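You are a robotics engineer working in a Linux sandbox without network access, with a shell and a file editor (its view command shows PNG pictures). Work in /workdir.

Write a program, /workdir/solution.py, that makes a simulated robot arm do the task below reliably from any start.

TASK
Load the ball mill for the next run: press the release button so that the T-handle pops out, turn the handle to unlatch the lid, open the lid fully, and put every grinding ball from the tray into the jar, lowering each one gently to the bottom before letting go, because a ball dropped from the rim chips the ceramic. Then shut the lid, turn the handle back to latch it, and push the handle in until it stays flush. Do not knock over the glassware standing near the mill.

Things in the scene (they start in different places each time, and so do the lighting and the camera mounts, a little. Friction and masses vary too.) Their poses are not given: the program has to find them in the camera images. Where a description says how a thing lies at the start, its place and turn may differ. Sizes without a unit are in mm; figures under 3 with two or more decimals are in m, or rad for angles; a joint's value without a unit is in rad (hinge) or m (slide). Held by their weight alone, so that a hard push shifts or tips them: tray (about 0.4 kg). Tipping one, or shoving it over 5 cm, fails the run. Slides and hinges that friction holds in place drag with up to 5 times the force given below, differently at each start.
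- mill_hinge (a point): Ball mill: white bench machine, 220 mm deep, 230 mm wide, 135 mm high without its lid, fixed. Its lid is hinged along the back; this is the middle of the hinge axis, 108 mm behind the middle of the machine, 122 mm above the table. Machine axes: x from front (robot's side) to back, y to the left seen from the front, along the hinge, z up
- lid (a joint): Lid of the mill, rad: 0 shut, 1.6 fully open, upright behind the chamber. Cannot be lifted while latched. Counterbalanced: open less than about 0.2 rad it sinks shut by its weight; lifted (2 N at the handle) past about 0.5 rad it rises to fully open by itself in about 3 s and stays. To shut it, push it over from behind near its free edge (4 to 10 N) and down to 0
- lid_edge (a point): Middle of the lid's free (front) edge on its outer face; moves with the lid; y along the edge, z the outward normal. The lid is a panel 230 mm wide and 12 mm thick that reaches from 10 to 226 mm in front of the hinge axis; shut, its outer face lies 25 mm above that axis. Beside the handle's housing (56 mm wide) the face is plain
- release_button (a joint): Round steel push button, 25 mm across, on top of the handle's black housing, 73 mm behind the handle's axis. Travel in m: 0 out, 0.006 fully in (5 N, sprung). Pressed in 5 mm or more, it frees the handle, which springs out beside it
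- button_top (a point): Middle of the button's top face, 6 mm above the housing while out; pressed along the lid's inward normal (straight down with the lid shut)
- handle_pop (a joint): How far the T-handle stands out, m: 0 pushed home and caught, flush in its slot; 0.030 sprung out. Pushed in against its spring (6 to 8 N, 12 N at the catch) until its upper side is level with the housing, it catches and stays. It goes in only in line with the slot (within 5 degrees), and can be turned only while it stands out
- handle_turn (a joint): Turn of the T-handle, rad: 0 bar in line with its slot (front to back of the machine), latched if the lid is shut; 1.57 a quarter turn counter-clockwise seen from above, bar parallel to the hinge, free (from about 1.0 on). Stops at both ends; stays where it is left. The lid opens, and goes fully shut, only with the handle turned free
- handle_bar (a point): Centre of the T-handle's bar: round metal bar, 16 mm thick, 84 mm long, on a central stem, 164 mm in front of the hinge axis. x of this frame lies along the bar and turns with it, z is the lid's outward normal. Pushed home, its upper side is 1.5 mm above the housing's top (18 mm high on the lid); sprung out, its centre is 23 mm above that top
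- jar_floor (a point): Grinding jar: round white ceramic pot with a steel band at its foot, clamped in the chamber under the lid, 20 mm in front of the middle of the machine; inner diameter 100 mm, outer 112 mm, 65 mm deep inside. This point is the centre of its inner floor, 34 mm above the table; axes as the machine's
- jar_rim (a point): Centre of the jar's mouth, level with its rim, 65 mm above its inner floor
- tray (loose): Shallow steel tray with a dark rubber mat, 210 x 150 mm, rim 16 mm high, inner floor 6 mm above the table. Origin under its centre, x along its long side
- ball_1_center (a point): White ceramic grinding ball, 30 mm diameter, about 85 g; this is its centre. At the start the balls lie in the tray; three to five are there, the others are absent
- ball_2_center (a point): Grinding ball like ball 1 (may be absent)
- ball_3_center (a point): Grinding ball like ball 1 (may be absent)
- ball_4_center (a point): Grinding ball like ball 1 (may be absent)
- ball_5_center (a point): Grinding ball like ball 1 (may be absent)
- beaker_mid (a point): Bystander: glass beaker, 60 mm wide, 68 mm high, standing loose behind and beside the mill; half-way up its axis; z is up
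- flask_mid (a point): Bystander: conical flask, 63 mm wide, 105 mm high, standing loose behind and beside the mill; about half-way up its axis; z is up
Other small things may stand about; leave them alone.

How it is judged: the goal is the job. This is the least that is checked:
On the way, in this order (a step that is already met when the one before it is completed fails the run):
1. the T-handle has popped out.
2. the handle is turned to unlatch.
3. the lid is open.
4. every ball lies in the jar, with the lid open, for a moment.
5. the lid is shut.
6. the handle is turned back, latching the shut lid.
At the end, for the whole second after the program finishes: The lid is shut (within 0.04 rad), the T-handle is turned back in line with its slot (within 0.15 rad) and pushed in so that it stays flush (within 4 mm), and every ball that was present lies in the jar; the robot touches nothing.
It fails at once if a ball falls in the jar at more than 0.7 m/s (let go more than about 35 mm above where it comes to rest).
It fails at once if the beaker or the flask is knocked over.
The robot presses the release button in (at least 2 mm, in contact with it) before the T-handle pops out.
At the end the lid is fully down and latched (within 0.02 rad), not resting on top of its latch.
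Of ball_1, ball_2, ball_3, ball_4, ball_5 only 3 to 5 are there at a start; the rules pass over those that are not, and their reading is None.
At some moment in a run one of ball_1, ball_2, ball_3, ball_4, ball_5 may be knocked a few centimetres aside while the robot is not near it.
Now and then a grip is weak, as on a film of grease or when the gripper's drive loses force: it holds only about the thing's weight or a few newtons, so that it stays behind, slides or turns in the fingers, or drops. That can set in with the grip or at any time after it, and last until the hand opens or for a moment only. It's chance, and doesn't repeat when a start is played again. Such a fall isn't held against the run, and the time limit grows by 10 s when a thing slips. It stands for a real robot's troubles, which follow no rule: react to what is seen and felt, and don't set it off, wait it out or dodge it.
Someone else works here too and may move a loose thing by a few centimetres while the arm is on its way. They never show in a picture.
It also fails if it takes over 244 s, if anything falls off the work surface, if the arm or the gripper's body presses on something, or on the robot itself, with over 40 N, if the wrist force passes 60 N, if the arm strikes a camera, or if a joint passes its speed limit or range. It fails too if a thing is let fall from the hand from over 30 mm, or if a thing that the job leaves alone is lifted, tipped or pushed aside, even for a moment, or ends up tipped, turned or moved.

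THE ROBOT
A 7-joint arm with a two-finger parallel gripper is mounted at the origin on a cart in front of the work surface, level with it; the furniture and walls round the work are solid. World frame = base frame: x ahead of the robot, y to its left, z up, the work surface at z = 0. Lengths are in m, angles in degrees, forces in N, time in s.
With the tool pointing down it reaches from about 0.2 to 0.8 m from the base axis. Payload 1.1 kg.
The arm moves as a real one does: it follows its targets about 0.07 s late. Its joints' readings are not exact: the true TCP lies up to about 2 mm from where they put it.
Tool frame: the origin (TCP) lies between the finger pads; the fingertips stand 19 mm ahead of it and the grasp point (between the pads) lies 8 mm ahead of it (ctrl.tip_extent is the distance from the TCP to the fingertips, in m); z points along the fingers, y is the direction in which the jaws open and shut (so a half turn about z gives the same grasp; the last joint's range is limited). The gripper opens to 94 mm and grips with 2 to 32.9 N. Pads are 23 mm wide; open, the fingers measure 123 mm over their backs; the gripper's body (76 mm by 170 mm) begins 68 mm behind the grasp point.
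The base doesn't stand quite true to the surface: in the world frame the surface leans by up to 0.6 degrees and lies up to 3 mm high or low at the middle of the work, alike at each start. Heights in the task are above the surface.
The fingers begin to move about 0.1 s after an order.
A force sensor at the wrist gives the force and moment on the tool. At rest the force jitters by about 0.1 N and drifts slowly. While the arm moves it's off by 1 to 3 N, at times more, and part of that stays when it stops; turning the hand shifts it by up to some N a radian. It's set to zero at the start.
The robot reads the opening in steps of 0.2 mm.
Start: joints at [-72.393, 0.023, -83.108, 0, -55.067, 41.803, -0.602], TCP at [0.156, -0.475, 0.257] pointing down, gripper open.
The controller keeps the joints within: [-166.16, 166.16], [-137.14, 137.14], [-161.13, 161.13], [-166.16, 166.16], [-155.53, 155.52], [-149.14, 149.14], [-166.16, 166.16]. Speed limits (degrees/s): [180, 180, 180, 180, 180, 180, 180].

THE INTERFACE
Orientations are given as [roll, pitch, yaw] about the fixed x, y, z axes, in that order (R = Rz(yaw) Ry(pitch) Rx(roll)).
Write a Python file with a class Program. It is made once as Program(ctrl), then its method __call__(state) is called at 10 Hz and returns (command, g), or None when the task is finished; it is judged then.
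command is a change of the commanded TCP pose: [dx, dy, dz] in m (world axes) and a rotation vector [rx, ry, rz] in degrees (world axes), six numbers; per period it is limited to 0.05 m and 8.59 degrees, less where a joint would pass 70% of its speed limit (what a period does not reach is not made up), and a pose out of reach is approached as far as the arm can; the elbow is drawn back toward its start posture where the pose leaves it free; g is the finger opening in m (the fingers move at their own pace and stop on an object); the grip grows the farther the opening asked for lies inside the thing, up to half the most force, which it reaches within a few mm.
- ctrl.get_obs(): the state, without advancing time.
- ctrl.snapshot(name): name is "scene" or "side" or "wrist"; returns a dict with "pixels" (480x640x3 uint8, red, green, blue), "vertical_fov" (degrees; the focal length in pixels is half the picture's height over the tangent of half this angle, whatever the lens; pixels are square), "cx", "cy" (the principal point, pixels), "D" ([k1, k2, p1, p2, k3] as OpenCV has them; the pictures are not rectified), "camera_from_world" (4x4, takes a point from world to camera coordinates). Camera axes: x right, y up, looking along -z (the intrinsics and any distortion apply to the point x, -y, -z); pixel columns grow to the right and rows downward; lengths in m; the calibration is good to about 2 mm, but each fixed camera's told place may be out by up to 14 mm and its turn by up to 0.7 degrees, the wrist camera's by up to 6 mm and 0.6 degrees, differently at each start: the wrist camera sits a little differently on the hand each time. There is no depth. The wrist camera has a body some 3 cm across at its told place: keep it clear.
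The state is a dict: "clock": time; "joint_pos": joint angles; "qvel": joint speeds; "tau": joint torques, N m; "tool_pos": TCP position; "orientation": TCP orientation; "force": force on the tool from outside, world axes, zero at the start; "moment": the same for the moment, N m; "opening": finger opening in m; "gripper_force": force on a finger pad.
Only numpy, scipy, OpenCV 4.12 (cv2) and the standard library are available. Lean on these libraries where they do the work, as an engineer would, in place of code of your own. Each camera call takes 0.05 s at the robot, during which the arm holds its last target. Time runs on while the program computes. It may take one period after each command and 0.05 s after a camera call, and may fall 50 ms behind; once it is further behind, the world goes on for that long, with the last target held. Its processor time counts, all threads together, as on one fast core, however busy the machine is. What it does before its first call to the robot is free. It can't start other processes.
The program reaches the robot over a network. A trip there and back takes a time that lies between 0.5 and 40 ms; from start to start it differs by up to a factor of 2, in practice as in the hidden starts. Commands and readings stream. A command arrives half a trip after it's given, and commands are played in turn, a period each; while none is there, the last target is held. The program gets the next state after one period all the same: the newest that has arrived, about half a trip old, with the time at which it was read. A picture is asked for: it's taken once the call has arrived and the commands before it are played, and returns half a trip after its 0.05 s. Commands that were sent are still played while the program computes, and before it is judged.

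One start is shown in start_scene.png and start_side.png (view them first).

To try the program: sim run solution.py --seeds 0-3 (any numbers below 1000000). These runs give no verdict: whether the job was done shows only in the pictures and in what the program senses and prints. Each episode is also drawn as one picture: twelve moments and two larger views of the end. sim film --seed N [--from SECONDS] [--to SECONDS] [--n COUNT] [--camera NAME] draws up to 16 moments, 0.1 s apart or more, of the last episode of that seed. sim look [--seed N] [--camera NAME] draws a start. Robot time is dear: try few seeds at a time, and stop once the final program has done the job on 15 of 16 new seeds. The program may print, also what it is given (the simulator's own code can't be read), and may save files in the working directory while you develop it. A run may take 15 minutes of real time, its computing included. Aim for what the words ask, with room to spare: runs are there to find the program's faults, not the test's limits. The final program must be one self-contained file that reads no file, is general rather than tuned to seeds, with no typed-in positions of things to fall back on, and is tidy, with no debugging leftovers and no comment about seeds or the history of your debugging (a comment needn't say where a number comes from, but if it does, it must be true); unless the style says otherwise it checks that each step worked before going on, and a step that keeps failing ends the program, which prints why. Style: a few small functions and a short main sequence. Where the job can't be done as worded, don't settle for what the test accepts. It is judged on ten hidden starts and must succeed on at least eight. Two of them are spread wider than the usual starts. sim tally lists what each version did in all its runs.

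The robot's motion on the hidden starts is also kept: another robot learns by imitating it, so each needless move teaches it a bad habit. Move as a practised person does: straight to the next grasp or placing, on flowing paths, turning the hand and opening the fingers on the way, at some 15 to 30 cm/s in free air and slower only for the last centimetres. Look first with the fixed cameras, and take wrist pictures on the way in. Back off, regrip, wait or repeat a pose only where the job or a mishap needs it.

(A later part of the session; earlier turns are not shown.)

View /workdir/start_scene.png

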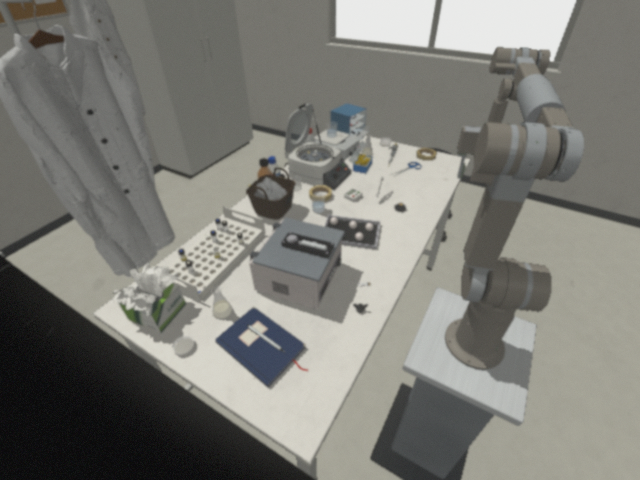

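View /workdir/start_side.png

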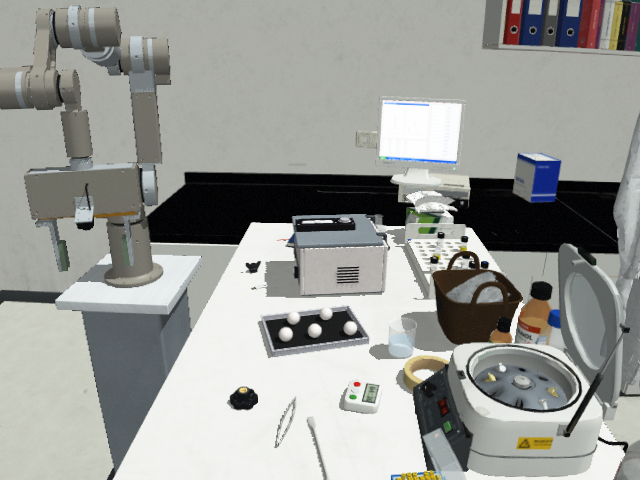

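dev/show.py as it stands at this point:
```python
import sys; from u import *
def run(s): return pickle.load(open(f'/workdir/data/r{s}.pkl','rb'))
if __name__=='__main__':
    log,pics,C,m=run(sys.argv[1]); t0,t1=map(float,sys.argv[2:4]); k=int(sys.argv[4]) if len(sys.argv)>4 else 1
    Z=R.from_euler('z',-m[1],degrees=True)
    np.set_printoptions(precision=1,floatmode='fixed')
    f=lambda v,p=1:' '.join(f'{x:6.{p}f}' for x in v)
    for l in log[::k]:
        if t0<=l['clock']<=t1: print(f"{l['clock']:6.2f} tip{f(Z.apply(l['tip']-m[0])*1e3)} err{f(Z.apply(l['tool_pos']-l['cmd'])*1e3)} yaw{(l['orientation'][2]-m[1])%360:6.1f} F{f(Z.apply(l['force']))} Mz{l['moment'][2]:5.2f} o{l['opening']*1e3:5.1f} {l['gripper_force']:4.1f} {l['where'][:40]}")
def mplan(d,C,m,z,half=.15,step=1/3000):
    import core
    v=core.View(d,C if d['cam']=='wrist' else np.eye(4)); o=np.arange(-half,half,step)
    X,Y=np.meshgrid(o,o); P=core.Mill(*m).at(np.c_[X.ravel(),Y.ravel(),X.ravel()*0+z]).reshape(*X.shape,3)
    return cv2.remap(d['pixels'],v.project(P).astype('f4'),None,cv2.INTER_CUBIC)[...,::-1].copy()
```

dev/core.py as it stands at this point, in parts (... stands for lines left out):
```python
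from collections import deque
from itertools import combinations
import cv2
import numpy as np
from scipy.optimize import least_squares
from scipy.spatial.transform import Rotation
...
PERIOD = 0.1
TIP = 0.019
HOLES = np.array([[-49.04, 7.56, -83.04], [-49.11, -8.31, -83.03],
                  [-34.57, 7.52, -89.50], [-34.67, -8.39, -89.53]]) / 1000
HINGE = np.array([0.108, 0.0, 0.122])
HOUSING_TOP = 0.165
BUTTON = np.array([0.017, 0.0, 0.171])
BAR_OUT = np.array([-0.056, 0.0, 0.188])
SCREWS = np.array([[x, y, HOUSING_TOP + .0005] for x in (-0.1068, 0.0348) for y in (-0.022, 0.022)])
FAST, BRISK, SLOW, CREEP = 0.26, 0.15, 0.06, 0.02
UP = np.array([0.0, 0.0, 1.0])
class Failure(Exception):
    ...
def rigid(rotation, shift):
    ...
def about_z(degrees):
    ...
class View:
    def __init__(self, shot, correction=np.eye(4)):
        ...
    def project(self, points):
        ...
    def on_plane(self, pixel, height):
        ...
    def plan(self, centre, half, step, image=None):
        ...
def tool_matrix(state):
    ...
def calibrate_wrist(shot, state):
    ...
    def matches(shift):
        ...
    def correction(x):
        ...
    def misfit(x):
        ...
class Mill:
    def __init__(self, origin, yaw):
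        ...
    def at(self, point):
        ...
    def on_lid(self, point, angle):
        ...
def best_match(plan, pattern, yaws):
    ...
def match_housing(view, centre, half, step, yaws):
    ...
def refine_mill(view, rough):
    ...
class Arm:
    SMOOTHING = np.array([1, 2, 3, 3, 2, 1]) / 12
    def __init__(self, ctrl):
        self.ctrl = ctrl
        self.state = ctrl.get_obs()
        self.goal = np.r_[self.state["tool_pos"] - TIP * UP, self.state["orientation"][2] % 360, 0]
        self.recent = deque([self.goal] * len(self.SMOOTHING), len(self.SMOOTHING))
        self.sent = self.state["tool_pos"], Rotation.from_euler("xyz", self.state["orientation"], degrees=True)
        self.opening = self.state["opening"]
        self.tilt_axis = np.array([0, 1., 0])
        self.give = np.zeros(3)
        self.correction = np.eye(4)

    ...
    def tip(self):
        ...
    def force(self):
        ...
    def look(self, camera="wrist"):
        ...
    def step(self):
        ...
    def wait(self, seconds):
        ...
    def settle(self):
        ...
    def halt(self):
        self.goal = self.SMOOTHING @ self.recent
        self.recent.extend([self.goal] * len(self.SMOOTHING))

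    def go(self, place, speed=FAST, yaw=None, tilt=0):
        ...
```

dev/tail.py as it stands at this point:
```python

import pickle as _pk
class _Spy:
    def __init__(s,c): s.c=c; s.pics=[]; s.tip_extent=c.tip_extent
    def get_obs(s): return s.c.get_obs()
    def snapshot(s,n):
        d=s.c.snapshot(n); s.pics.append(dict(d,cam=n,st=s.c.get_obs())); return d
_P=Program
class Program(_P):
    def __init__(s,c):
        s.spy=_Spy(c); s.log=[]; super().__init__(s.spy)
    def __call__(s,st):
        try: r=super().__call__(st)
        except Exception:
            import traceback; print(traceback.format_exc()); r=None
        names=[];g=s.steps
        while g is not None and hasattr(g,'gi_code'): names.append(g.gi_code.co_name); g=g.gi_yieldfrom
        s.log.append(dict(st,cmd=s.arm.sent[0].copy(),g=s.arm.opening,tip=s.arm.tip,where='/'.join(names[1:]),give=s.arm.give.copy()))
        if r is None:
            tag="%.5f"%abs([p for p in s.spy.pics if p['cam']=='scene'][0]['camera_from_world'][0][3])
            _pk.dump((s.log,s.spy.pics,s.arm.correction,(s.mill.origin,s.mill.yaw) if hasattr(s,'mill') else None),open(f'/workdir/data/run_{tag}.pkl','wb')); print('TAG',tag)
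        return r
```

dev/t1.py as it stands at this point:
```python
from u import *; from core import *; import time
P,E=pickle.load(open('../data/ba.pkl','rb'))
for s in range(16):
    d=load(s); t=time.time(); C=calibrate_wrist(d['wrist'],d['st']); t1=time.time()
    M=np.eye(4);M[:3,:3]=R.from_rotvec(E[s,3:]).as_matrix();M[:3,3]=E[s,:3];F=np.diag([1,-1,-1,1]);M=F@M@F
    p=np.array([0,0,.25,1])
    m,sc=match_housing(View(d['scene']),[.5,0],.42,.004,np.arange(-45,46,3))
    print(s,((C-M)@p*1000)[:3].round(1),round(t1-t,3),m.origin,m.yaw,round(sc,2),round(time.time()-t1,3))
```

```bash
cd /workdir; cat > solution.py <<'E'
"""Load the ball mill: unlatch and open its lid, put the balls in the jar, shut and latch it.

The steps are generators that yield one robot command per period. Places of the hand are those
of its fingertips. Lengths are in m, hand and handle angles in degrees, lid angles in rad.
"""
from collections import deque
from itertools import chain

import cv2
import numpy as np
from scipy.optimize import least_squares
from scipy.spatial.transform import Rotation

cv2.setNumThreads(1)

PERIOD = 0.1
FAST, BRISK, SLOW, CAREFUL = 0.26, 0.15, 0.06, 0.035    # m/s
TURN_RATE = 70                                          # degrees/s
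TRIES = 4
UP = np.array([0.0, 0.0, 1.0])

# The hand, in the tool frame.
TIP = 0.019
FINGER, PAD = 0.0145, 0.0115                            # a finger's thickness and half width
BRACKET_HOLES = np.array([[-49.04, 7.56, -83.04], [-49.11, -8.31, -83.03],
                          [-34.57, 7.52, -89.50], [-34.67, -8.39, -89.53]]) / 1000
BODY_OUTLINE = np.array([[x, y] for x in (-0.027, 0.027) for y in np.linspace(-0.086, 0.086, 5)]
                        + [[-0.07, -0.016], [-0.07, 0.016]])
HAND_ROW = 255                                          # the hand fills the wrist picture below it

# The mill, in its own frame (origin on the table under its middle), with the lid shut.
HINGE = np.array([0.108, 0.0, 0.122])
LID_TOP, HOUSING_TOP = 0.147, 0.165
MILL_HALF = np.array([0.13, 0.115])                     # with its knob and hinge
BUTTON = np.array([0.017, 0.0, 0.171])
BAR = np.array([-0.056, 0.0, 0.188])                    # sprung out
SCREWS = np.array([[x, y, HOUSING_TOP] for x in (-0.1068, 0.0348) for y in (-0.022, 0.022)])
JAR, JAR_RADIUS = np.array([-0.020, 0.0, 0.034]), 0.05
LID_LET_GO, LID_OPEN = 0.64, 1.6

BALL = 0.015
TRAY_HALF, TRAY_FLOOR = np.array([0.102, 0.072]), 0.006  # inside the rim
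BAR_DEPTH, BALL_DEPTH = 0.009, 0.007                    # fingertips below the centre of what they grip
CARRY_HEIGHT, SURVEY_HEIGHT = 0.168, 0.28

# The jar is too narrow for the fingers to fit between five balls, so each ball goes down at the
# front and slides back, nudging the others on. Per ball: way in and end place (from the jar's
# centre), and the hand's turn.
PACKING = [((0.017, 0.007), (0.017, 0.007), 20), ((-0.014, -0.009), (0.009, -0.0085), 30),
           ((-0.018, 0.0115), (0.003, 0.013), -30), ((-0.021, -0.009), (0.001, -0.013), 22),
           ((-0.024, 0.0035), (-0.024, 0.0035), -9)]


class Failure(Exception):
    """A step cannot be completed."""


# ---------------------------------------------------------------- geometry

def rigid(rotation, shift):
    matrix = np.eye(4)
    matrix[:3, :3], matrix[:3, 3] = rotation.as_matrix(), shift
    return matrix


def tool_matrix(state):
    return rigid(Rotation.from_euler("xyz", state["orientation"], degrees=True), state["tool_pos"])


def turned(points, degrees):
    """Points in the plane, turned about the origin."""
    cos, sin = np.cos(np.radians(degrees)), np.sin(np.radians(degrees))
    return np.asarray(points) @ np.array([[cos, sin], [-sin, cos]])


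def at_height(point, height):
    return np.r_[point[:2], height]


def swung(points, angle):
    """Where points of the lid are, in the mill's frame, when it is open by this angle."""
    return HINGE + Rotation.from_rotvec([0, angle, 0]).apply(points - HINGE)


def rectangle(front, back, half_width, height):
    corners = [[front, -half_width, height], [back, -half_width, height],
               [back, half_width, height], [front, half_width, height]]
    return np.concatenate([np.linspace(corners[i - 1], corners[i], 20, endpoint=False) for i in range(4)])


def finger_outline(opening):
    """Points round the two fingertips, in the tool's x-y plane."""
    return np.array([[x, side * (opening / 2 + y)] for side in (-1, 1)
                     for x in np.linspace(-PAD, PAD, 5) for y in np.linspace(0, FINGER, 4)])


class Frame:
    """Pose of a thing that stands on the table."""

    def __init__(self, origin, yaw):
        self.origin, self.yaw = np.array(origin, float), yaw
        self.turn = Rotation.from_euler("z", yaw, degrees=True)

    def world(self, points):
        return self.origin + self.turn.apply(points)

    def local(self, points):
        return self.turn.inv().apply(points - self.origin)

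    def outside(self, xy, half):
        """How far points of the table lie outside a rectangle round the origin (inside: negative)."""
        return (abs(turned(xy - self.origin[:2], -self.yaw)) - half).max(-1)


# ---------------------------------------------------------------- vision

class View:
    """A picture with its camera model."""

    def __init__(self, shot, correction=np.eye(4)):
        self.rgb = shot["pixels"]
        self.gray = cv2.cvtColor(self.rgb, cv2.COLOR_RGB2GRAY).astype(np.float32)
        self.log = np.log(self.gray + 20)
        self.focal = len(self.rgb) / 2 / np.tan(np.radians(shot["vertical_fov"]) / 2)
        self.middle, self.k1 = np.array([shot["cx"], shot["cy"]]), shot["D"][0]
        self.from_world = correction @ np.diag([1, -1, -1, 1]) @ shot["camera_from_world"]
        self.eye = np.linalg.inv(self.from_world)[:3, 3]

    def project(self, points):
        local = points @ self.from_world[:3, :3].T + self.from_world[:3, 3]
        xy = local[..., :2] / local[..., 2:]
        radius2 = np.minimum((xy ** 2).sum(-1, keepdims=True), 2)
        return xy * (1 + self.k1 * radius2) * self.focal + self.middle

    def plan(self, image, centre, half, step):
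        """The image as seen from straight above on a level square; columns are x, rows y."""
        offsets = np.arange(-round(half / step), round(half / step) + 1) * step
        x, y = np.meshgrid(offsets, offsets)
        pixels = self.project(centre + np.dstack([x, y, 0 * x])).astype(np.float32)
        return cv2.remap(image, pixels, None, cv2.INTER_LINEAR, borderValue=float(image.mean()))

    def clear_of_hand(self, points):
        pixels = self.project(points)
        return ((pixels > 0) & (pixels < [self.rgb.shape[1], HAND_ROW])).all(-1)


def calibrate_wrist(view, state):
    """Correction to the wrist camera's told pose, from the four holes in the hand's bracket."""
    gray = cv2.GaussianBlur(view.gray, (0, 0), 1)
    plate = cv2.morphologyEx(gray, cv2.MORPH_CLOSE, cv2.getStructuringElement(cv2.MORPH_ELLIPSE, (23, 23)))
    _, _, stats, spots = cv2.connectedComponentsWithStats((gray < 0.8 * plate).astype(np.uint8))
    spots = spots[(stats[:, 4] > 150) & (stats[:, 4] < 330) & (stats[:, 2:4].max(1) <= 21)]
    tool, told = tool_matrix(state), view.from_world
    holes = BRACKET_HOLES @ tool[:3, :3].T + tool[:3, 3]
    expected = view.project(holes)

    def correction(x):
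        return rigid(Rotation.from_rotvec(x[3:] * 0.004), x[:3] * 0.003)

    def misfit(x, pairs):
        view.from_world = correction(x) @ told
        return np.r_[(view.project(holes[pairs[:, 0]]) - spots[pairs[:, 1]]).ravel() / 0.3, x]

    fits = []
    for shift in (spots[:, None] - expected[:2]).reshape(-1, 2):
        gaps = np.linalg.norm((expected + shift)[:, None] - spots, axis=2)
        pairs = np.c_[range(4), gaps.argmin(1)][gaps.min(1) < 20]
        if np.linalg.norm(shift) < 70 and len(pairs) >= 3:
            fit = least_squares(misfit, np.zeros(6), args=(pairs,))
            fits.append((fit.cost - 10 * len(pairs), fit.x))
    if not fits:
        raise Failure("the wrist camera cannot be calibrated: the bracket's holes are not seen")
    return correction(min(fits, key=lambda fit: fit[0])[1])


def match_pattern(view, image, pattern, centre, half, step, yaws):
    """Best pose of a level pattern near a point: (score, Frame at the pattern's middle)."""
    plan = view.plan(image, centre, half, step)
    middle = (len(plan) - 1) / 2
    found = []
    for yaw in yaws:
        warp = cv2.getRotationMatrix2D((middle, middle), float(yaw), 1)
        upright = cv2.warpAffine(plan, warp, plan.shape, borderValue=float(plan.mean()))
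        _, score, _, corner = cv2.minMaxLoc(cv2.matchTemplate(upright, pattern, cv2.TM_CCOEFF_NORMED))
        offset = corner + (np.array(pattern.shape[::-1]) - 1) / 2 - middle
        found.append((score, Frame(centre + np.r_[turned(offset * step, yaw), 0], yaw)))
    return max(found, key=lambda match: match[0])


def match_mill(view, near, half, step, yaws):
    """Rough pose of the mill, from the black housing with its bright bar and button."""
    x, y = np.meshgrid(np.arange(-0.118, 0.081, step), np.arange(-0.06, 0.061, step))
    pattern = np.full(x.shape, 0.6, np.float32)
    pattern[(x > -0.112) & (x < 0.04) & (abs(y) < 0.03)] = 0
    pattern[(abs(x - BAR[0]) < 0.042) & (abs(y) < 0.009)] = 0.9
    pattern[np.hypot(x - BUTTON[0], y) < 0.016] = 0.8
    score, found = match_pattern(view, cv2.blur(view.log, (3, 3)), cv2.GaussianBlur(pattern, (0, 0), 1),
                                 at_height(near, HOUSING_TOP), half, step, yaws)
    return score, Frame(found.world([-x.mean(), -y.mean(), -HOUSING_TOP]), found.yaw)


def measure_mill(view, rough):
    """Exact pose of the mill, from the housing's screws in a wrist picture; None if they do not fit."""
    step = 0.0004
    dot = cv2.GaussianBlur(cv2.circle(np.zeros((25, 25), np.float32), (12, 12), 7, 1, -1), (0, 0), 1.5)
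    screws, pixels = [], []
    for screw in SCREWS:
        score, found = match_pattern(view, view.log, dot, rough.world(screw), 0.012, step, [0])
        if score > 0.6:
            screws.append(screw)
            pixels.append(view.project(found.origin))
    if len(screws) < 3:
        return None

    def misfit(pose):
        return np.r_[(view.project(Frame(pose[:3], pose[3]).world(screws)) - pixels).ravel(), pose[2] / 0.005]

    fit = least_squares(misfit, np.r_[rough.origin, rough.yaw], x_scale=[0.001, 0.001, 0.001, 0.5])
    return Frame(fit.x[:3], fit.x[3]) if abs(fit.fun).max() < 2 else None


def match_tray(view, near, half, step, yaws):
    """Pose of the tray, from its dark, colourless mat: (score, Frame)."""
    x, y = (np.arange(-n, n + 1) * step for n in np.round((TRAY_HALF + 0.02) / step))
    pattern = ((abs(x) > TRAY_HALF[0] - 0.002) | (abs(y)[:, None] > TRAY_HALF[1] - 0.002)).astype(np.float32)
    red, green, blue = cv2.split(cv2.blur(view.rgb, (3, 3)).astype(np.float32))
    tone = np.minimum(green + 3 * abs(blue - red), 0.6 * np.percentile(green[::4, ::4], 85))
    return match_pattern(view, tone, pattern, at_height(near, 0.011), half, step, yaws)


def edge_field(image):
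    """Direction of the edge at each pixel, as a doubled angle; short where the edge is faint."""
    image = cv2.GaussianBlur(image, (0, 0), 1.2)
    dx, dy = cv2.Sobel(image, cv2.CV_32F, 1, 0), cv2.Sobel(image, cv2.CV_32F, 0, 1)
    return np.dstack([dx * dx - dy * dy, 2 * dx * dy]) / (dx * dx + dy * dy + 0.015)[..., None]


def outline_score(field, loops):
    """How well each closed loop of pixels follows the picture's edges, from -1 to 1."""
    along = (np.roll(loops, 1, 1) - np.roll(loops, -1, 1)) @ [1, 1j]
    edges = cv2.remap(field, loops.astype(np.float32), None, cv2.INTER_LINEAR) @ [1, 1j]
    return -(edges * np.exp(-2j * np.angle(along))).real.mean(1)


def ball_outlines(view, centres):
    sight = centres - view.eye
    sight /= np.linalg.norm(sight, axis=1, keepdims=True)
    across = np.cross(sight, [1, 0, 0])
    across /= np.linalg.norm(across, axis=1, keepdims=True)
    angles = np.linspace(0, 2 * np.pi, 40, endpoint=False)[:, None]
    rim = np.cos(angles) * across[:, None] + np.sin(angles) * np.cross(sight, across)[:, None]
    return view.project(centres[:, None] + BALL * rim)


def find_balls(view, centre, half, least=0.6):
    """Centres of the balls that lie level with a point and within a square round it."""
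    step = 0.001
    edges = edge_field(view.plan(view.log, centre, half + BALL, step))
    ring = np.add.outer(1j * np.arange(-20, 21), np.arange(-20, 21))
    ring = np.exp(2j * np.angle(ring) - ((abs(ring) - 16) / 2) ** 2)
    ring /= abs(ring).sum()
    votes = cv2.filter2D(edges[..., 0], -1, ring.real) + cv2.filter2D(edges[..., 1], -1, ring.imag)
    rows, columns = np.nonzero((votes == cv2.dilate(votes, np.ones((11, 11)))) & (votes > 0.25))
    field = edge_field(view.log)
    nudges = np.mgrid[-4:5, -4:5, 0:1].reshape(3, -1).T * 0.0006
    found = []
    for i in np.argsort(-votes[rows, columns])[:12]:
        trials = centre + np.r_[np.array([columns[i], rows[i]]) - len(votes) // 2, 0] * step + nudges
        scores = outline_score(field, ball_outlines(view, trials))
        if scores.max() > least:
            found.append((scores.max(), np.average(trials, 0, np.maximum(scores - 0.85 * scores.max(), 0))))
    balls = []
    for _, ball in sorted(found, key=lambda item: -item[0]):
        if is_white(view, ball) and all(np.linalg.norm(ball - other) > 1.6 * BALL for other in balls):
            balls.append(ball)
    return balls


def is_white(view, point):
    colour = cv2.getRectSubPix(view.rgb, (9, 9), tuple(view.project(point))).mean((0, 1))
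    return colour.min() > max(0.7 * colour.max(), 0.25 * np.percentile(view.gray[::8, ::8], 90))


def balls_in_jar(view, mill):
    """Places of the balls in the jar, from its centre."""
    balls = find_balls(view, mill.world(JAR + BALL * UP), JAR_RADIUS - 0.01, least=0.5)
    places = np.array([(mill.local(ball) - JAR)[:2] for ball in balls]).reshape(-1, 2)
    return places[np.linalg.norm(places, axis=1) < JAR_RADIUS - BALL + 0.004]


class LidGauge:
    """Reads the lid's angle in the fixed cameras, each lined up on its picture of the shut mill."""

    PANEL = rectangle(-0.118, 0.098, 0.115, LID_TOP)
    PANEL_UNDERSIDE = PANEL - 0.012 * UP
    HOUSING = rectangle(-0.112, 0.04, 0.028, HOUSING_TOP)
    FOOT = rectangle(-0.11, 0.11, 0.115, 0.003)

    def __init__(self, views, mill):
        self.mill, self.shifts = mill, {}
        shifts = np.mgrid[-14:15, -14:15].reshape(2, -1).T
        for name, view in views.items():
            field = edge_field(view.log)
            scores = sum(outline_score(field, view.project(mill.world(loop)) + shifts[:, None])
                         for loop in (self.PANEL, self.PANEL_UNDERSIDE, self.HOUSING, self.FOOT))
            self.shifts[name] = shifts[scores.argmax()]

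    def read(self, arm):
        angles = np.arange(0, LID_OPEN + 0.01, 0.02)
        scores = 0
        for name, shift in self.shifts.items():
            view = arm.look(name)
            field = edge_field(view.log)
            for loop in (self.PANEL, self.PANEL_UNDERSIDE, self.HOUSING):
                poses = np.array([self.mill.world(swung(loop, angle)) for angle in angles])
                scores += outline_score(field, view.project(poses) + shift)
        return angles[scores.argmax()]


# ---------------------------------------------------------------- motion

class Arm:
    """Moves a goal (fingertip x, y, z, yaw, tilt) along straight lines. The hand follows a running
    average of it, which rounds the corners and eases every start and stop."""

    SMOOTHING = np.array([1, 2, 3, 3, 2, 1]) / 12

    def __init__(self, ctrl):
        self.ctrl, self.state = ctrl, ctrl.get_obs()
        self.goal = np.r_[self.tip, self.state["orientation"][2] % 360, 0]
        self.recent = deque([self.goal] * len(self.SMOOTHING), len(self.SMOOTHING))
        self.sent = self.state["tool_pos"], Rotation.from_matrix(tool_matrix(self.state)[:3, :3])
        self.opening = self.state["opening"]
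        self.tilt_axis = np.array([0.0, 1.0, 0.0])
        self.correction = calibrate_wrist(View(ctrl.snapshot("wrist")), self.state)

    @property
    def tip(self):
        return (tool_matrix(self.state) @ [0, 0, TIP, 1])[:3]

    @property
    def force(self):
        return self.state["force"]

    @property
    def gap(self):
        return self.state["opening"]

    def look(self, camera="wrist"):
        return View(self.ctrl.snapshot(camera), self.correction if camera == "wrist" else np.eye(4))

    def step(self):
        if np.linalg.norm(self.force) > 45:
            raise Failure("the hand has run into something")
        self.recent.append(self.goal)
        *tip, yaw, tilt = self.SMOOTHING @ self.recent
        turn = (Rotation.from_rotvec(self.tilt_axis * tilt, degrees=True)
                * Rotation.from_euler("xyz", [180, 0, yaw], degrees=True))
        place = tip - turn.apply([0, 0, TIP])
        change = np.r_[place - self.sent[0], (turn * self.sent[1].inv()).as_rotvec(degrees=True)]
        self.sent = place, turn
        return change, self.opening

    def wait(self, seconds):
        for _ in range(round(seconds / PERIOD)):
            yield self.step()

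    def go(self, *places, speed=FAST, yaw=None, tilt=0, offset=0):
        """Lead the goal through places, turning the hand evenly on the way."""
        start = self.goal
        corners = np.array([start[:3], *places])
        way = np.r_[0, np.cumsum(np.linalg.norm(np.diff(corners, axis=0), axis=1) + 1e-9)]
        turn = np.array([start[3] if yaw is None else yaw, tilt]) - start[3:]
        steps = max(1, round(max(way[-1] / speed, np.linalg.norm(turn) / TURN_RATE) / PERIOD))
        for share in np.arange(1, steps + 1) / steps:
            place = [np.interp(share * way[-1], way, axis) for axis in corners.T]
            self.goal = np.r_[place, start[3:] + share * turn]
            yield self.step()

    def shift(self, offset):
        """Move the hand at once, past the smoothing."""
        offset = np.r_[offset, 0, 0]
        self.goal = self.goal + offset
        self.recent.extend([pose + offset for pose in self.recent])

    def until(self, trouble, *moves):
        """Make the moves, but stop where the hand is if trouble() arises; returns whether it did."""
        for command in chain(*moves):
            yield command
            if trouble():
                self.goal = np.r_[self.tip, (self.SMOOTHING @ self.recent)[3:]]
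                self.recent.extend([self.goal] * len(self.SMOOTHING))
                return True
        return False

    def yielding(self, *moves):
        """Make the moves while giving way to what the hand holds."""
        given = np.zeros(3)
        for change, opening in chain(*moves):
            yield change, opening
            given = np.clip(given + 0.00012 * (self.force - np.clip(self.force, -2.5, 2.5)), -0.008, 0.008)
            self.give = given

    def press(self, force, depth, speed=0.02):
        """Push down until this force is felt; returns False if it is not within that depth."""
        rest, end = self.force[2], self.goal[2] - depth
        while self.force[2] - rest < force:
            if self.goal[2] < end:
                return False
            spare = force + 5 - (self.force[2] - rest)
            self.shift(-UP * min(speed * PERIOD, 0.00015 * spare))
            yield self.step()
        return True
E
python3 - <<'E'
s=open('/workdir/solution.py').read()
s=s.replace(", tilt=0, offset=0)",", tilt=0)")
a=s.index("    def yielding");b=s.index("    def press")
s=s[:a]+'''    def yielding(self, *moves):
        """Make the moves while giving way to the forces of what the hand holds."""
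        for command in chain(*moves):
            yield command
            excess = self.force - np.clip(self.force, -2.5, 2.5)
            self.give = np.clip(self.give + 0.00012 * excess, -0.008, 0.008)

    def stiffen(self):
        """Stop giving way, and stay where that has led."""
        self.shift(self.give)
        self.give = np.zeros(3)

'''+s[b:]
s=s.replace("place = tip - turn.apply","place = tip + self.give - turn.apply").replace("        self.tilt_axis = np","        self.give = np.zeros(3)\n        self.tilt_axis = np")
s=s.replace("""                self.recent.extend([self.goal] * len(self.SMOOTHING))
                return True""","""                self.recent.extend([self.goal] * len(self.SMOOTHING))
                self.give = np.zeros(3)
                return True""")
s+='''

# ---------------------------------------------------------------- the handle and the lid

def facing(mill, turn=0):
    """The hand's yaw with its jaws across the mill and its camera toward the back, plus a turn."""
    return 180 + mill.yaw + turn


def find_mill(arm, scene):
    """Fly to the mill as the scene camera shows it, and measure it with the wrist camera."""
    score, rough = match_mill(scene, [0.5, 0], 0.42, 0.004, np.arange(-60, 61, 3))
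    if score < 0.45:
        raise Failure("the mill is not seen")
    arm.opening = 0
    for side in (-0.04, 0.0, 0.04):
        yield from arm.go(rough.world([-0.1, side, 0.32]), yaw=facing(rough))
        yield from arm.wait(0.2)
        view = arm.look()
        _, closer = match_mill(view, rough.origin, 0.17, 0.002, rough.yaw + np.arange(-7.5, 8, 1.5))
        mill = measure_mill(view, closer)
        if mill:
            arm.tilt_axis = mill.turn.apply([0, 1, 0])
            return mill
    raise Failure("the handle's housing is not seen from above")


def grip_bar(arm, mill, lid_angle=0.0, yaw=None):
    """Close in on the handle's bar with the fingers astride it; returns whether they hold it."""
    place = mill.world(swung(BAR, lid_angle)) - BAR_DEPTH * UP
    yield from arm.go(place, speed=0.1, yaw=yaw, tilt=lid_tilt(lid_angle))
    yield from arm.wait(0.4)
    arm.opening = 0.008
    yield from arm.wait(0.4)
    return 0.013 < arm.gap < 0.028


def lid_tilt(lid_angle):
    """The hand leans part of the way with the lid, which keeps its fingers off the housing."""
    return 0.4 * np.degrees(lid_angle)


def pop_handle(arm, mill):
    """Press the release button, and take hold of the handle that springs out."""
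    for _ in range(TRIES):
        arm.opening = 0
        yield from arm.go(mill.world(BUTTON + 0.03 * UP), yaw=facing(mill))
        yield from arm.go(mill.world(BUTTON + 0.002 * UP), speed=SLOW)
        yield from arm.wait(0.4)
        yield from arm.press(10, 0.016)
        arm.shift(0.003 * UP)
        yield from arm.go(mill.world(BUTTON + 0.014 * UP), speed=0.08)
        yield from arm.wait(0.1)
        arm.opening = 0.04
        if (yield from grip_bar(arm, mill)):
            return
        yield from arm.go(mill.world(BAR + 0.03 * UP), speed=BRISK)
    raise Failure("the handle does not pop out")


def turn_handle(arm, mill, angle):
    """Turn the gripped handle. A bar that lags behind pries the jaws apart: then grip it afresh."""
    sense = np.sign(facing(mill, angle) - arm.goal[3])
    for _ in range(TRIES):
        turning = arm.yielding(arm.go(arm.goal[:3], yaw=facing(mill, angle)), arm.wait(0.5))
        yield from arm.until(lambda: arm.gap > 0.024, turning)
        if 0.013 < arm.gap < 0.0175 and abs(arm.goal[3] - facing(mill, angle)) < 1:
            return
        lag = np.degrees(np.arctan(max(arm.gap - 0.016, 0) / (2 * PAD)))
        arm.stiffen()
        arm.opening = 0.04
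        yield from arm.wait(0.2)
        if not (yield from grip_bar(arm, mill, yaw=arm.goal[3] - sense * lag)):
            raise Failure("the handle is lost")
    raise Failure("the handle does not turn")


def open_lid(arm, mill, gauge):
    """Lift the lid by the gripped handle until it rises by itself, and get out of its way."""
    angle = 0.0
    for _ in range(TRIES):
        arc = [mill.world(swung(BAR, a)) - BAR_DEPTH * UP for a in np.linspace(angle, LID_LET_GO, 12)]
        lifting = arm.yielding(arm.go(*arc, speed=0.09, tilt=lid_tilt(LID_LET_GO)), arm.wait(0.3))
        lost = yield from arm.until(lambda: arm.gap < 0.012 or np.linalg.norm(arm.force) > 25, lifting)
        arm.opening = 0.05
        yield from arm.wait(0.1)
        arm.stiffen()
        yield from arm.go(arm.goal[:3] + mill.turn.apply([-0.035, 0, 0.08]))
        if not lost:
            return
        yield from arm.wait(1.0)
        angle = gauge.read(arm)
        if angle > LID_LET_GO:
            return
        yield from arm.go(mill.world(swung(BAR, angle)) + 0.025 * UP, speed=BRISK, tilt=lid_tilt(angle))
        yield from grip_bar(arm, mill, angle)
    raise Failure("the lid does not come up")


def check_lid_open(arm, gauge):
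    for _ in range(12):
        if gauge.read(arm) > LID_OPEN - 0.15:
            return
        yield from arm.wait(0.4)
    raise Failure("the lid has not risen to fully open")


def shut_lid(arm, mill):
    """Reach over the lid and push it down with the fingertips, beside the housing near its edge."""
    spot = np.array([-0.092, -0.066, LID_TOP])

    def behind(angle):
        return mill.world(swung(spot + 0.002 * UP, angle) + [FINGER, 0, 0])

    yield from arm.go(at_height(arm.goal, CARRY_HEIGHT))
    arm.opening = 0
    yield from arm.go(mill.world([-0.01, -0.03, 0.28]), mill.world([0.08, spot[1], 0.385]), yaw=facing(mill, 90))
    yield from arm.go(mill.world([0.175, spot[1], 0.38]), behind(LID_OPEN + 0.08), speed=0.2)
    jammed = yield from arm.until(
        lambda: np.linalg.norm(arm.force) > 25,
        arm.go(behind(LID_OPEN - 0.1), speed=0.08),
        arm.go(*map(behind, np.linspace(LID_OPEN - 0.1, 0.14, 20)), speed=BRISK),
        arm.go(behind(0.01), speed=SLOW), arm.wait(0.4))
    if not jammed:
        yield from arm.press(6, 0.012)
    if mill.local(arm.tip)[2] > LID_TOP + 0.003:
        raise Failure("the lid does not go fully down")


def latch_lid(arm, mill):
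    """Take the handle of the shut lid and turn it back."""
    yield from arm.go(at_height(arm.goal, mill.world(BAR)[2] - BAR_DEPTH), speed=BRISK)
    arm.opening = 0.044
    yield from arm.go(mill.world(BAR + [0, -0.062, -BAR_DEPTH + 0.004]), speed=0.1)
    yield from arm.wait(0.1)
    if not (yield from grip_bar(arm, mill)):
        raise Failure("the handle is not where it was left")
    yield from turn_handle(arm, mill, -1.5)


def stow_handle(arm, mill):
    """Push the handle home. If it has caught, it does not follow the fingers back up."""
    for attempt in range(TRIES):
        arm.opening = 0.026
        yield from arm.wait(0.1)
        arm.stiffen()
        yield from arm.go(mill.world(BAR + 0.02 * UP), speed=0.1, yaw=facing(mill))
        yield from arm.wait(0.3)
        arm.opening = 0
        yield from arm.wait(0.1)
        rest = arm.force[2]
        yield from arm.until(lambda: arm.force[2] - rest > 14,
                             arm.go(mill.world(at_height(BAR, HOUSING_TOP + 0.004)), speed=0.045), arm.wait(0.3))
        yield from arm.press(max(17 + 3 * attempt - (arm.force[2] - rest), 1), 0.012)
        home = mill.local(arm.tip)[2] < HOUSING_TOP + 0.004
        yield from arm.go(mill.world(BAR + 0.045 * UP), speed=0.1)
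        yield from arm.until(lambda: mill.local(arm.tip)[2] > HOUSING_TOP + 0.012, arm.wait(0.6))
        if home and arm.force[2] - rest < 3.5:
            return
    raise Failure("the handle does not stay in")


# ---------------------------------------------------------------- the balls

def grasp_yaw(ball, others, tray, mill, liked):
    """The yaw nearest to the liked one that keeps the fingers off the rim and the other balls, and
    the hand's body off the mill and, behind the tray, off the glassware."""
    def cost(yaw):
        fingers = ball[:2] + turned(finger_outline(0.042), yaw)
        body = ball[:2] + turned(BODY_OUTLINE, yaw)
        rooms = [np.linalg.norm(fingers - other[:2], axis=1).min() - BALL for other in others]
        rooms.append(abs(tray.outside(fingers, TRAY_HALF + 0.002)).min()
                     if tray.outside(ball[:2], TRAY_HALF) > 0 else -tray.outside(fingers, TRAY_HALF).max())
        mill_room = mill.outside(body, MILL_HALF).min()
        rear = body[turned(body - mill.origin[:2], -mill.yaw)[:, 0] > 0]
        overhang = tray.outside(rear, TRAY_HALF).max(initial=0)
        return (max(0.005 - min(rooms), 0) + 2 * max(0.012 - mill_room, 0)
                + 0.1 * max(overhang - 0.035, 0) + 1e-5 * abs(yaw - liked))
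    return min(np.arange(80, 281, 5), key=cost)


def way_in(place, turn, balls, blocked):
    """The place and turn, near the planned ones, at which a held ball has most room in the jar."""
    spots = np.mgrid[-26:27:2, -26:27:2].reshape(2, -1).T / 1000 + np.mod(place, 0.002)
    best = []
    for trial in turn + np.arange(-60, 61, 10):
        corners = spots[:, None] + turned([[x, y] for x in (-PAD, PAD) for y in (-0.0315, 0.0315)], trial)
        wall = JAR_RADIUS - np.linalg.norm(corners, axis=2).max(1)
        away = abs(turned(balls - spots[:, None], -trial))
        beyond = np.maximum(abs(away - [0, BALL + FINGER / 2]) - [PAD, FINGER / 2], 0)
        fingers = (np.linalg.norm(beyond, axis=2) - BALL).min(1, initial=1)
        ball = (np.linalg.norm(away, axis=2) - 2 * BALL).min(1, initial=1)
        cost = (5 * np.maximum(0.0015 - wall, 0) + np.maximum(0.002 - fingers, 0)
                + 0.4 * np.maximum(0.001 - ball, 0) + 0.06 * np.linalg.norm(spots - place, axis=1)
                + 2e-5 * abs(trial - turn) + (abs(trial) > 70))
        for spot in blocked:
            cost += np.maximum(0.008 - np.linalg.norm(spots - spot, axis=1), 0)
        best.append((cost.min(), spots[cost.argmin()], trial))
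    return min(best, key=lambda option: option[0])[1:]


def gate(mill, ball):
    """The point, clear of the walls and the open lid, through which the hand passes between a ball and the jar."""
    x, y, _ = mill.local(ball)
    side = 0.165 + np.clip(x + 0.02, 0, 0.06)
    return mill.world([np.clip(x, -0.16, -0.04), np.clip(y, -side, side), CARRY_HEIGHT])


class Loader:
    """Moves the balls to the jar and keeps count of them."""

    def __init__(self, arm, mill, tray):
        self.arm, self.mill, self.tray = arm, mill, tray
        self.waiting, self.total, self.loaded = [], 0, 0

    def level(self, ball):
        """Height of the centre of a ball at this place."""
        in_tray = self.tray.outside(ball[:2], TRAY_HALF) < 0
        return self.mill.origin[2] + BALL + TRAY_FLOOR * in_tray

    def spot_balls(self, view, centre, half):
        balls = find_balls(view, at_height(centre, self.level(centre)), half)
        return [at_height(ball, self.level(ball)) for ball in balls
                if self.mill.outside(ball[:2], MILL_HALF) > 0]

    def refit_tray(self, view):
        score, tray = match_tray(view, self.tray.origin, 0.19, 0.0025, self.tray.yaw + np.arange(-20, 21, 2.5))
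        if score > 0.5:
            self.tray = tray
        return score > 0.5

    def look_down_on(self, place, yaw):
        yield from self.arm.go(at_height(place[:2] + turned([0.066, 0], yaw), SURVEY_HEIGHT), yaw=yaw)
        yield from self.arm.wait(0.2)
        return self.arm.look()

    def survey(self):
        """Find the balls in one picture of the whole tray."""
        for _ in range(TRIES):
            view = yield from self.look_down_on(self.tray.origin, 180 + np.clip(self.tray.yaw, -45, 45))
            corners = [[*(TRAY_HALF - BALL) * (x, y), 0.01] for x in (-1, 1) for y in (-1, 1)]
            if self.refit_tray(view) and view.clear_of_hand(self.tray.world(corners)).all():
                self.waiting = [ball for ball in self.spot_balls(view, self.tray.origin, 0.12)
                                if self.tray.outside(ball[:2], TRAY_HALF) < 0]
                self.total = max(self.total, self.loaded + len(self.waiting))
                return
        raise Failure("the tray is not seen")

    def search(self):
        """Look for a ball that has gone astray: in the jar, then on the table round the tray."""
        arm, mill = self.arm, self.mill
        side = np.sign(mill.local(self.tray.origin)[1])
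        for x, y in ((0, 0.24), (-0.2, 0.24), (-0.2, 0), (None, None), (-0.2, 0.5), (0, 0.5), (0.17, 0.36),
                     (-0.2, -0.24), (0, -0.26)):
            yield from arm.go(at_height(arm.goal, SURVEY_HEIGHT))
            if x is None:
                view = yield from self.look_down_on(mill.world(JAR), facing(mill))
                self.loaded = max(self.loaded, len(balls_in_jar(view, mill)))
            else:
                place = mill.world([x, y * side, 0])
                view = yield from self.look_down_on(place, facing(mill))
                self.waiting = self.spot_balls(view, place, 0.16)
            if self.waiting or self.loaded >= self.total:
                return
        raise Failure("a ball is lost, or lies where it cannot be gripped")

    def pick(self):
        """Grip the foremost waiting ball, with a fresh picture on the way in; returns whether it is held."""
        arm, mill = self.arm, self.mill
        ball, *others = sorted(self.waiting, key=lambda ball: ball[0])
        liked = facing(mill, PACKING[min(self.loaded, 4)][2])
        yaw = grasp_yaw(ball, others, self.tray, mill, liked)
        above = at_height(ball[:2] + turned([0.02, 0], yaw), CARRY_HEIGHT)
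        from_mill = mill.outside(arm.goal[:2], MILL_HALF) < 0
        arm.opening = 0.042
        yield from arm.go(*[gate(mill, ball)] * int(from_mill), above, above - 0.05 * UP, yaw=yaw)
        view = arm.look()
        seen = sorted(self.spot_balls(view, ball, 0.13), key=lambda other: np.linalg.norm(other - ball))
        if not seen or np.linalg.norm(seen[0] - ball) > 0.06:
            self.waiting = []
            return False
        if np.linalg.norm(seen[0] - ball) > 0.008:
            self.refit_tray(view)
        unseen = [other for other in others if all(np.linalg.norm(other - new) > BALL for new in seen)]
        ball, *others = seen + unseen[:max(self.total - self.loaded - len(seen), 0)]
        self.waiting = others
        yaw = grasp_yaw(ball, others, self.tray, mill, yaw)
        yield from arm.go(ball + 0.035 * UP, yaw=yaw)
        rest = arm.force[2]
        yield from arm.until(lambda: arm.force[2] - rest > 6,
                             arm.go(ball - BALL_DEPTH * UP, speed=0.08), arm.wait(0.4))
        if arm.tip[2] < ball[2] + 0.001:
            arm.opening = 0.02
            yield from arm.wait(0.3)
            if not self.empty():
                return True
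        self.waiting.append(ball)
        arm.opening = 0.042
        yield from arm.go(ball + 0.1 * UP)
        return False

    def empty(self):
        return not 0.026 < self.arm.gap < 0.034

    def put(self):
        """Carry the held ball to the jar and set it on the floor; returns False if it drops on the way."""
        arm, mill = self.arm, self.mill
        entry, end, planned = PACKING[min(self.loaded, 4)]
        floor = JAR[2] + BALL - BALL_DEPTH
        over_jar = mill.world([JAR[0] - 0.025, entry[1], CARRY_HEIGHT])
        way = [at_height(arm.goal, 0.07), gate(mill, arm.goal[:3])]
        blocked = []

        def in_jar(place, height):
            return mill.world(at_height(JAR[:2] + place, height))

        for _ in range(TRIES):
            carrying = arm.go(*way, over_jar, yaw=facing(mill, planned))
            if (yield from arm.until(self.empty, carrying, arm.wait(0.1))):
                return False
            place, turn = way_in(entry, planned, balls_in_jar(arm.look(), mill), blocked)
            if (yield from arm.until(self.empty, arm.go(in_jar(place, 0.125), speed=0.2, yaw=facing(mill, turn)),
                                     arm.go(in_jar(place, floor + (0.03 if self.loaded else 0.02)), speed=BRISK))):
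                return False
            rest = arm.force.copy()
            lowering = [arm.go(in_jar(place, floor + 0.004), speed=CAREFUL)]
            if 0 < self.loaded < self.total - 1:
                lowering += [arm.wait(0.1), arm.go(in_jar(end, floor + 0.003), speed=CAREFUL, yaw=facing(mill, planned))]
            yield from arm.until(lambda: self.empty() or np.linalg.norm(arm.force - rest) > 6, *lowering, arm.wait(0.3))
            if not self.empty() and mill.local(arm.tip)[2] < floor + 0.01:
                yield from arm.press(2.5, 0.012, speed=0.015)
            if self.empty() or mill.local(arm.tip)[2] < floor + 0.01:
                arm.opening = 0.034
                yield from arm.wait(0.2)
                return True
            blocked.append(place)
            way = [at_height(arm.goal, 0.14)]
        raise Failure("there is no room for a ball on the jar's floor")

    def recover(self):
        """After a drop, see whether the ball has ended up in the jar."""
        arm, mill = self.arm, self.mill
        self.waiting = []
        if mill.outside(arm.tip[:2], MILL_HALF) < 0:
            yield from arm.go(at_height(arm.goal, CARRY_HEIGHT), mill.world([-0.06, 0, 0.2]), yaw=facing(mill))
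            yield from arm.wait(0.8)
            self.loaded = max(self.loaded, len(balls_in_jar(arm.look(), mill)))

    def load(self, gauge):
        arm = self.arm
        yield from self.survey()
        if not self.total:
            raise Failure("no ball is seen in the tray")
        lid_checked = False
        for _ in range(self.total + 2 * TRIES):
            if self.loaded >= self.total:
                return
            if self.mill.outside(arm.goal[:2], MILL_HALF) < 0:
                yield from arm.go(at_height(arm.goal, max(arm.goal[2], CARRY_HEIGHT)))
            if not self.waiting:
                yield from self.survey()
            if not self.waiting:
                yield from self.search()
            if self.waiting and (yield from self.pick()):
                if not lid_checked:
                    yield from check_lid_open(arm, gauge)
                    lid_checked = True
                if (yield from self.put()):
                    self.loaded += 1
                else:
                    yield from self.recover()
        if self.loaded < self.total:
            raise Failure("the balls cannot all be brought to the jar")


def find_tray(views, mill):
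    """Rough pose of the tray. Each side of the mill is searched by the fixed camera on that side."""
    found = []
    for view in views.values():
        side = np.sign(mill.local(view.eye)[1])
        found.append(match_tray(view, mill.world([-0.06, 0.32 * side, 0]), 0.3, 0.005, np.arange(-90, 90, 7.5)))
    return max(found, key=lambda match: match[0])[1]


# ---------------------------------------------------------------- the job

class Program:
    def __init__(self, ctrl):
        self.ctrl, self.arm = ctrl, None
        self.steps = self.job()

    def __call__(self, state):
        if self.arm:
            self.arm.state = state
        try:
            return next(self.steps, None)
        except Failure as failure:
            print("Stopped:", failure)
            return None

    def job(self):
        arm = self.arm = Arm(self.ctrl)
        views = {name: arm.look(name) for name in ("scene", "side")}
        mill = yield from find_mill(arm, views["scene"])
        yield from pop_handle(arm, mill)
        gauge, tray = LidGauge(views, mill), find_tray(views, mill)
        yield from turn_handle(arm, mill, 90)
        yield from open_lid(arm, mill, gauge)
        yield from Loader(arm, mill, tray).load(gauge)
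        yield from shut_lid(arm, mill)
        yield from latch_lid(arm, mill)
        yield from stow_handle(arm, mill)
        yield from arm.go(mill.world(BAR + 0.06 * UP), speed=BRISK)
        yield from arm.wait(0.6)
'''
open('/workdir/solution.py','w').write(s)
E
cat > dev/tail.py <<'E'

import pickle as _pk
class _Spy:
    def __init__(s,c): s.c=c; s.pics=[]; s.tip_extent=c.tip_extent
    def get_obs(s): return s.c.get_obs()
    def snapshot(s,n):
        d=s.c.snapshot(n); s.pics.append(dict(d,cam=n,st=s.c.get_obs())); return d
_P=Program; _S={}
def _t(): return round(_S['p'].arm.state['clock'],1)
def _mm(a): return (np.array(a)*1000).round().astype(int).tolist()
def _wrap(name,fmt,cls=None):
    f=getattr(cls,name) if cls else globals()[name]
    def g(*a,**k):
        r=f(*a,**k); print(_t(),name,fmt(r,*a)); return r
    if cls: setattr(cls,name,g)
    else: globals()[name]=g
def _m(r,*a):
    if r: _S['m']=r; return _mm(r.origin),round(r.yaw,1)
_wrap('measure_mill',_m)
_wrap('way_in',lambda r,p,t,b,bl:(_mm(r[0]),int(r[1]),'balls',_mm(b)))
_wrap('read',lambda r,*a:round(r,2),LidGauge)
_wrap('spot_balls',lambda r,*a:[_mm(b[:2]) for b in r],Loader)
_wrap('refit_tray',lambda r,s,v:(r,_mm(s.tray.origin),float(s.tray.yaw)),Loader)
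_pr=Arm.press
def _press(s,*a,**k):
    r=yield from _pr(s,*a,**k); print(_t(),'  press',r,(_S['m'].local(s.tip)*1000).round(1),s.force.round(1)); return r
Arm.press=_press
class Program(_P):
    def __init__(s,c):
        s.spy=_Spy(c); s.log=[]; _S['p']=s; super().__init__(s.spy)
    def __call__(s,st):
        try: r=super().__call__(st)
        except Exception:
            import traceback; print(traceback.format_exc()); r=None
        names=[];g=s.steps
        while g is not None and hasattr(g,'gi_code'): names.append(g.gi_code.co_name); g=g.gi_yieldfrom
        s.log.append(dict(st,cmd=s.arm.sent[0].copy(),g=s.arm.opening,tip=s.arm.tip,where='/'.join(names[1:]),give=s.arm.give.copy()))
        if r is None:
            tag="%.5f"%abs([p for p in s.spy.pics if p['cam']=='scene'][0]['camera_from_world'][0][3]); m=_S.get('m')
            _pk.dump((s.log,s.spy.pics,s.arm.correction,(m.origin,m.yaw) if m else None),open(f'/workdir/data/run_{tag}.pkl','wb')); print('TAG',tag)
            pk={}
            for l in s.log:
                k='/'.join(l['where'].split('/')[:2 if l['where'].startswith('load') else 1]); pk[k]=max(pk.get(k,0),round(float(np.linalg.norm(l['force']))))
            print(pk)
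        return r
E
cat > dev/t4.py <<'E'
import sys; sys.path.insert(0,'..')
from show import *; from solution import *; import time
P,E=pickle.load(open('../data/ba.pkl','rb'))
for s in range(16):
    d=load(s); t=time.time(); C=calibrate_wrist(View(d['wrist']),d['st']); t1=time.time()
    M=np.eye(4);M[:3,:3]=R.from_rotvec(E[s,3:]).as_matrix();M[:3,3]=E[s,:3];F=np.diag([1,-1,-1,1]);M=F@M@F
    V={n:View(d[n]) for n in('scene','side')}
    sc,m=match_mill(V['scene'],[.5,0],.42,.004,np.arange(-60,61,3));t2=time.time()
    f=[match_tray(v,m.world([-.06,.32*np.sign(m.local(v.eye)[1]),0]),.3,.005,np.arange(-90,90,7.5)) for v in V.values()]
    print(s,((C-M)@[0,0,.25,1]*1000)[:3].round(1),round(t1-t,2),m.origin,m.yaw,round(sc,2),round(t2-t1,2),[round(a[0],2) for a in f],max(f,key=lambda a:a[0])[1].origin,round(time.time()-t2,2))
log,p,C,m=run(3);t=time.time(); G=LidGauge({'scene':View(p[1]),'side':View(p[2])},Frame(*m));print(G.shifts,time.time()-t)
class A:
    def look(s,n): return View(s.d[n])
a=A()
for i in (4,6,8,10,12,15):
    a.d={q['cam']:q for q in p[i:i+2]};t=time.time();print(G.read(a),time.time()-t)
E
cd dev; python3 t4.py
```

```text
0 [ 0.6 -0.2  0.1] 0.04 [0.5935 0.0785 0.    ] -15 0.9 0.06 [0.51, 0.7] [ 0.4898 -0.2401  0.011 ] 0.03
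1 [ 0.1 -0.3 -0.1] 0.03 [0.5763 0.0162 0.    ] 12 0.74 0.05 [0.47, 0.72] [ 0.4304 -0.3538  0.011 ] 0.03
2 [-0.5  0.3  0.2] 0.03 [0.5259 0.0354 0.    ] -12 0.88 0.05 [0.59, 0.69] [ 0.5242 -0.2461  0.011 ] 0.02
3 [ 0.7 -0.2 -0.1] 0.03 [0.5651 0.0955 0.    ] 3 0.84 0.05 [0.55, 0.64] [ 0.577  -0.3006  0.011 ] 0.03
4 [-0.3 -0.4 -0. ] 0.03 [ 0.5651 -0.0302  0.    ] -12 0.83 0.07 [0.39, 0.73] [ 0.4805 -0.3664  0.011 ] 0.04
5 [ 0.3  0.4 -0.1] 0.04 [ 0.5847 -0.0169  0.    ] -6 0.73 0.06 [0.81, 0.35] [0.4785 0.2176 0.011 ] 0.03
6 [ 0.1 -0.4 -0.1] 0.04 [0.6069 0.0144 0.    ] -3 0.8 0.06 [0.75, 0.39] [0.4861 0.3221 0.011 ] 0.03
7 [-0.8 -0.7 -0.1] 0.03 [0.5717 0.0818 0.    ] -9 0.86 0.06 [0.56, 0.67] [ 0.5371 -0.27    0.011 ] 0.04
8 [-0.4  0.   0.2] 0.03 [0.6178 0.0084 0.    ] 6 0.74 0.06 [0.79, 0.58] [0.4358 0.3439 0.011 ] 0.04
9 [-0.3  1.2  0.2] 0.04 [0.5691 0.011  0.    ] 9 0.75 0.07 [0.81, 0.54] [0.5232 0.3708 0.011 ] 0.03
10 [ 0.4  0.2 -0. ] 0.04 [0.5488 0.0469 0.    ] -12 0.83 0.06 [0.52, 0.49] [0.7077 0.6041 0.011 ] 0.04
11 [-1.3 -0.2  0.2] 0.04 [ 0.5248 -0.0853  0.    ] -15 0.8 0.07 [0.72, 0.32] [0.4407 0.2906 0.011 ] 0.04
12 [ 0.8 -0.1 -0.2] 0.04 [0.5854 0.0148 0.    ] -9 0.75 0.06 [0.59, 0.7] [ 0.5481 -0.2812  0.011 ] 0.04
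13 [-0.6  1.4  0.2] 0.03 [0.5492 0.0165 0.    ] -9 0.81 0.06 [0.58, 0.69] [ 0.4897 -0.3239  0.011 ] 0.03
14 [0.4 0.4 0.1] 0.03 [ 0.5665 -0.0145  0.    ] 12 0.76 0.06 [0.75, 0.5] [0.5798 0.2714 0.011 ] 0.03
15 [ 0.5 -1.3 -0.1] 0.04 [ 0.5836 -0.0514  0.    ] -15 0.76 0.07 [0.81, 0.49] [0.4637 0.3691 0.011 ] 0.04
{'scene': array([ 0, -1]), 'side': array([3, 5])} 0.0791325569152832
0.02 0.03749799728393555
0.18 0.039905548095703125
0.32 0.04279327392578125
0.48 0.042363643646240234
0.7000000000000001 0.04096484184265137
1.6 0.03918266296386719
```

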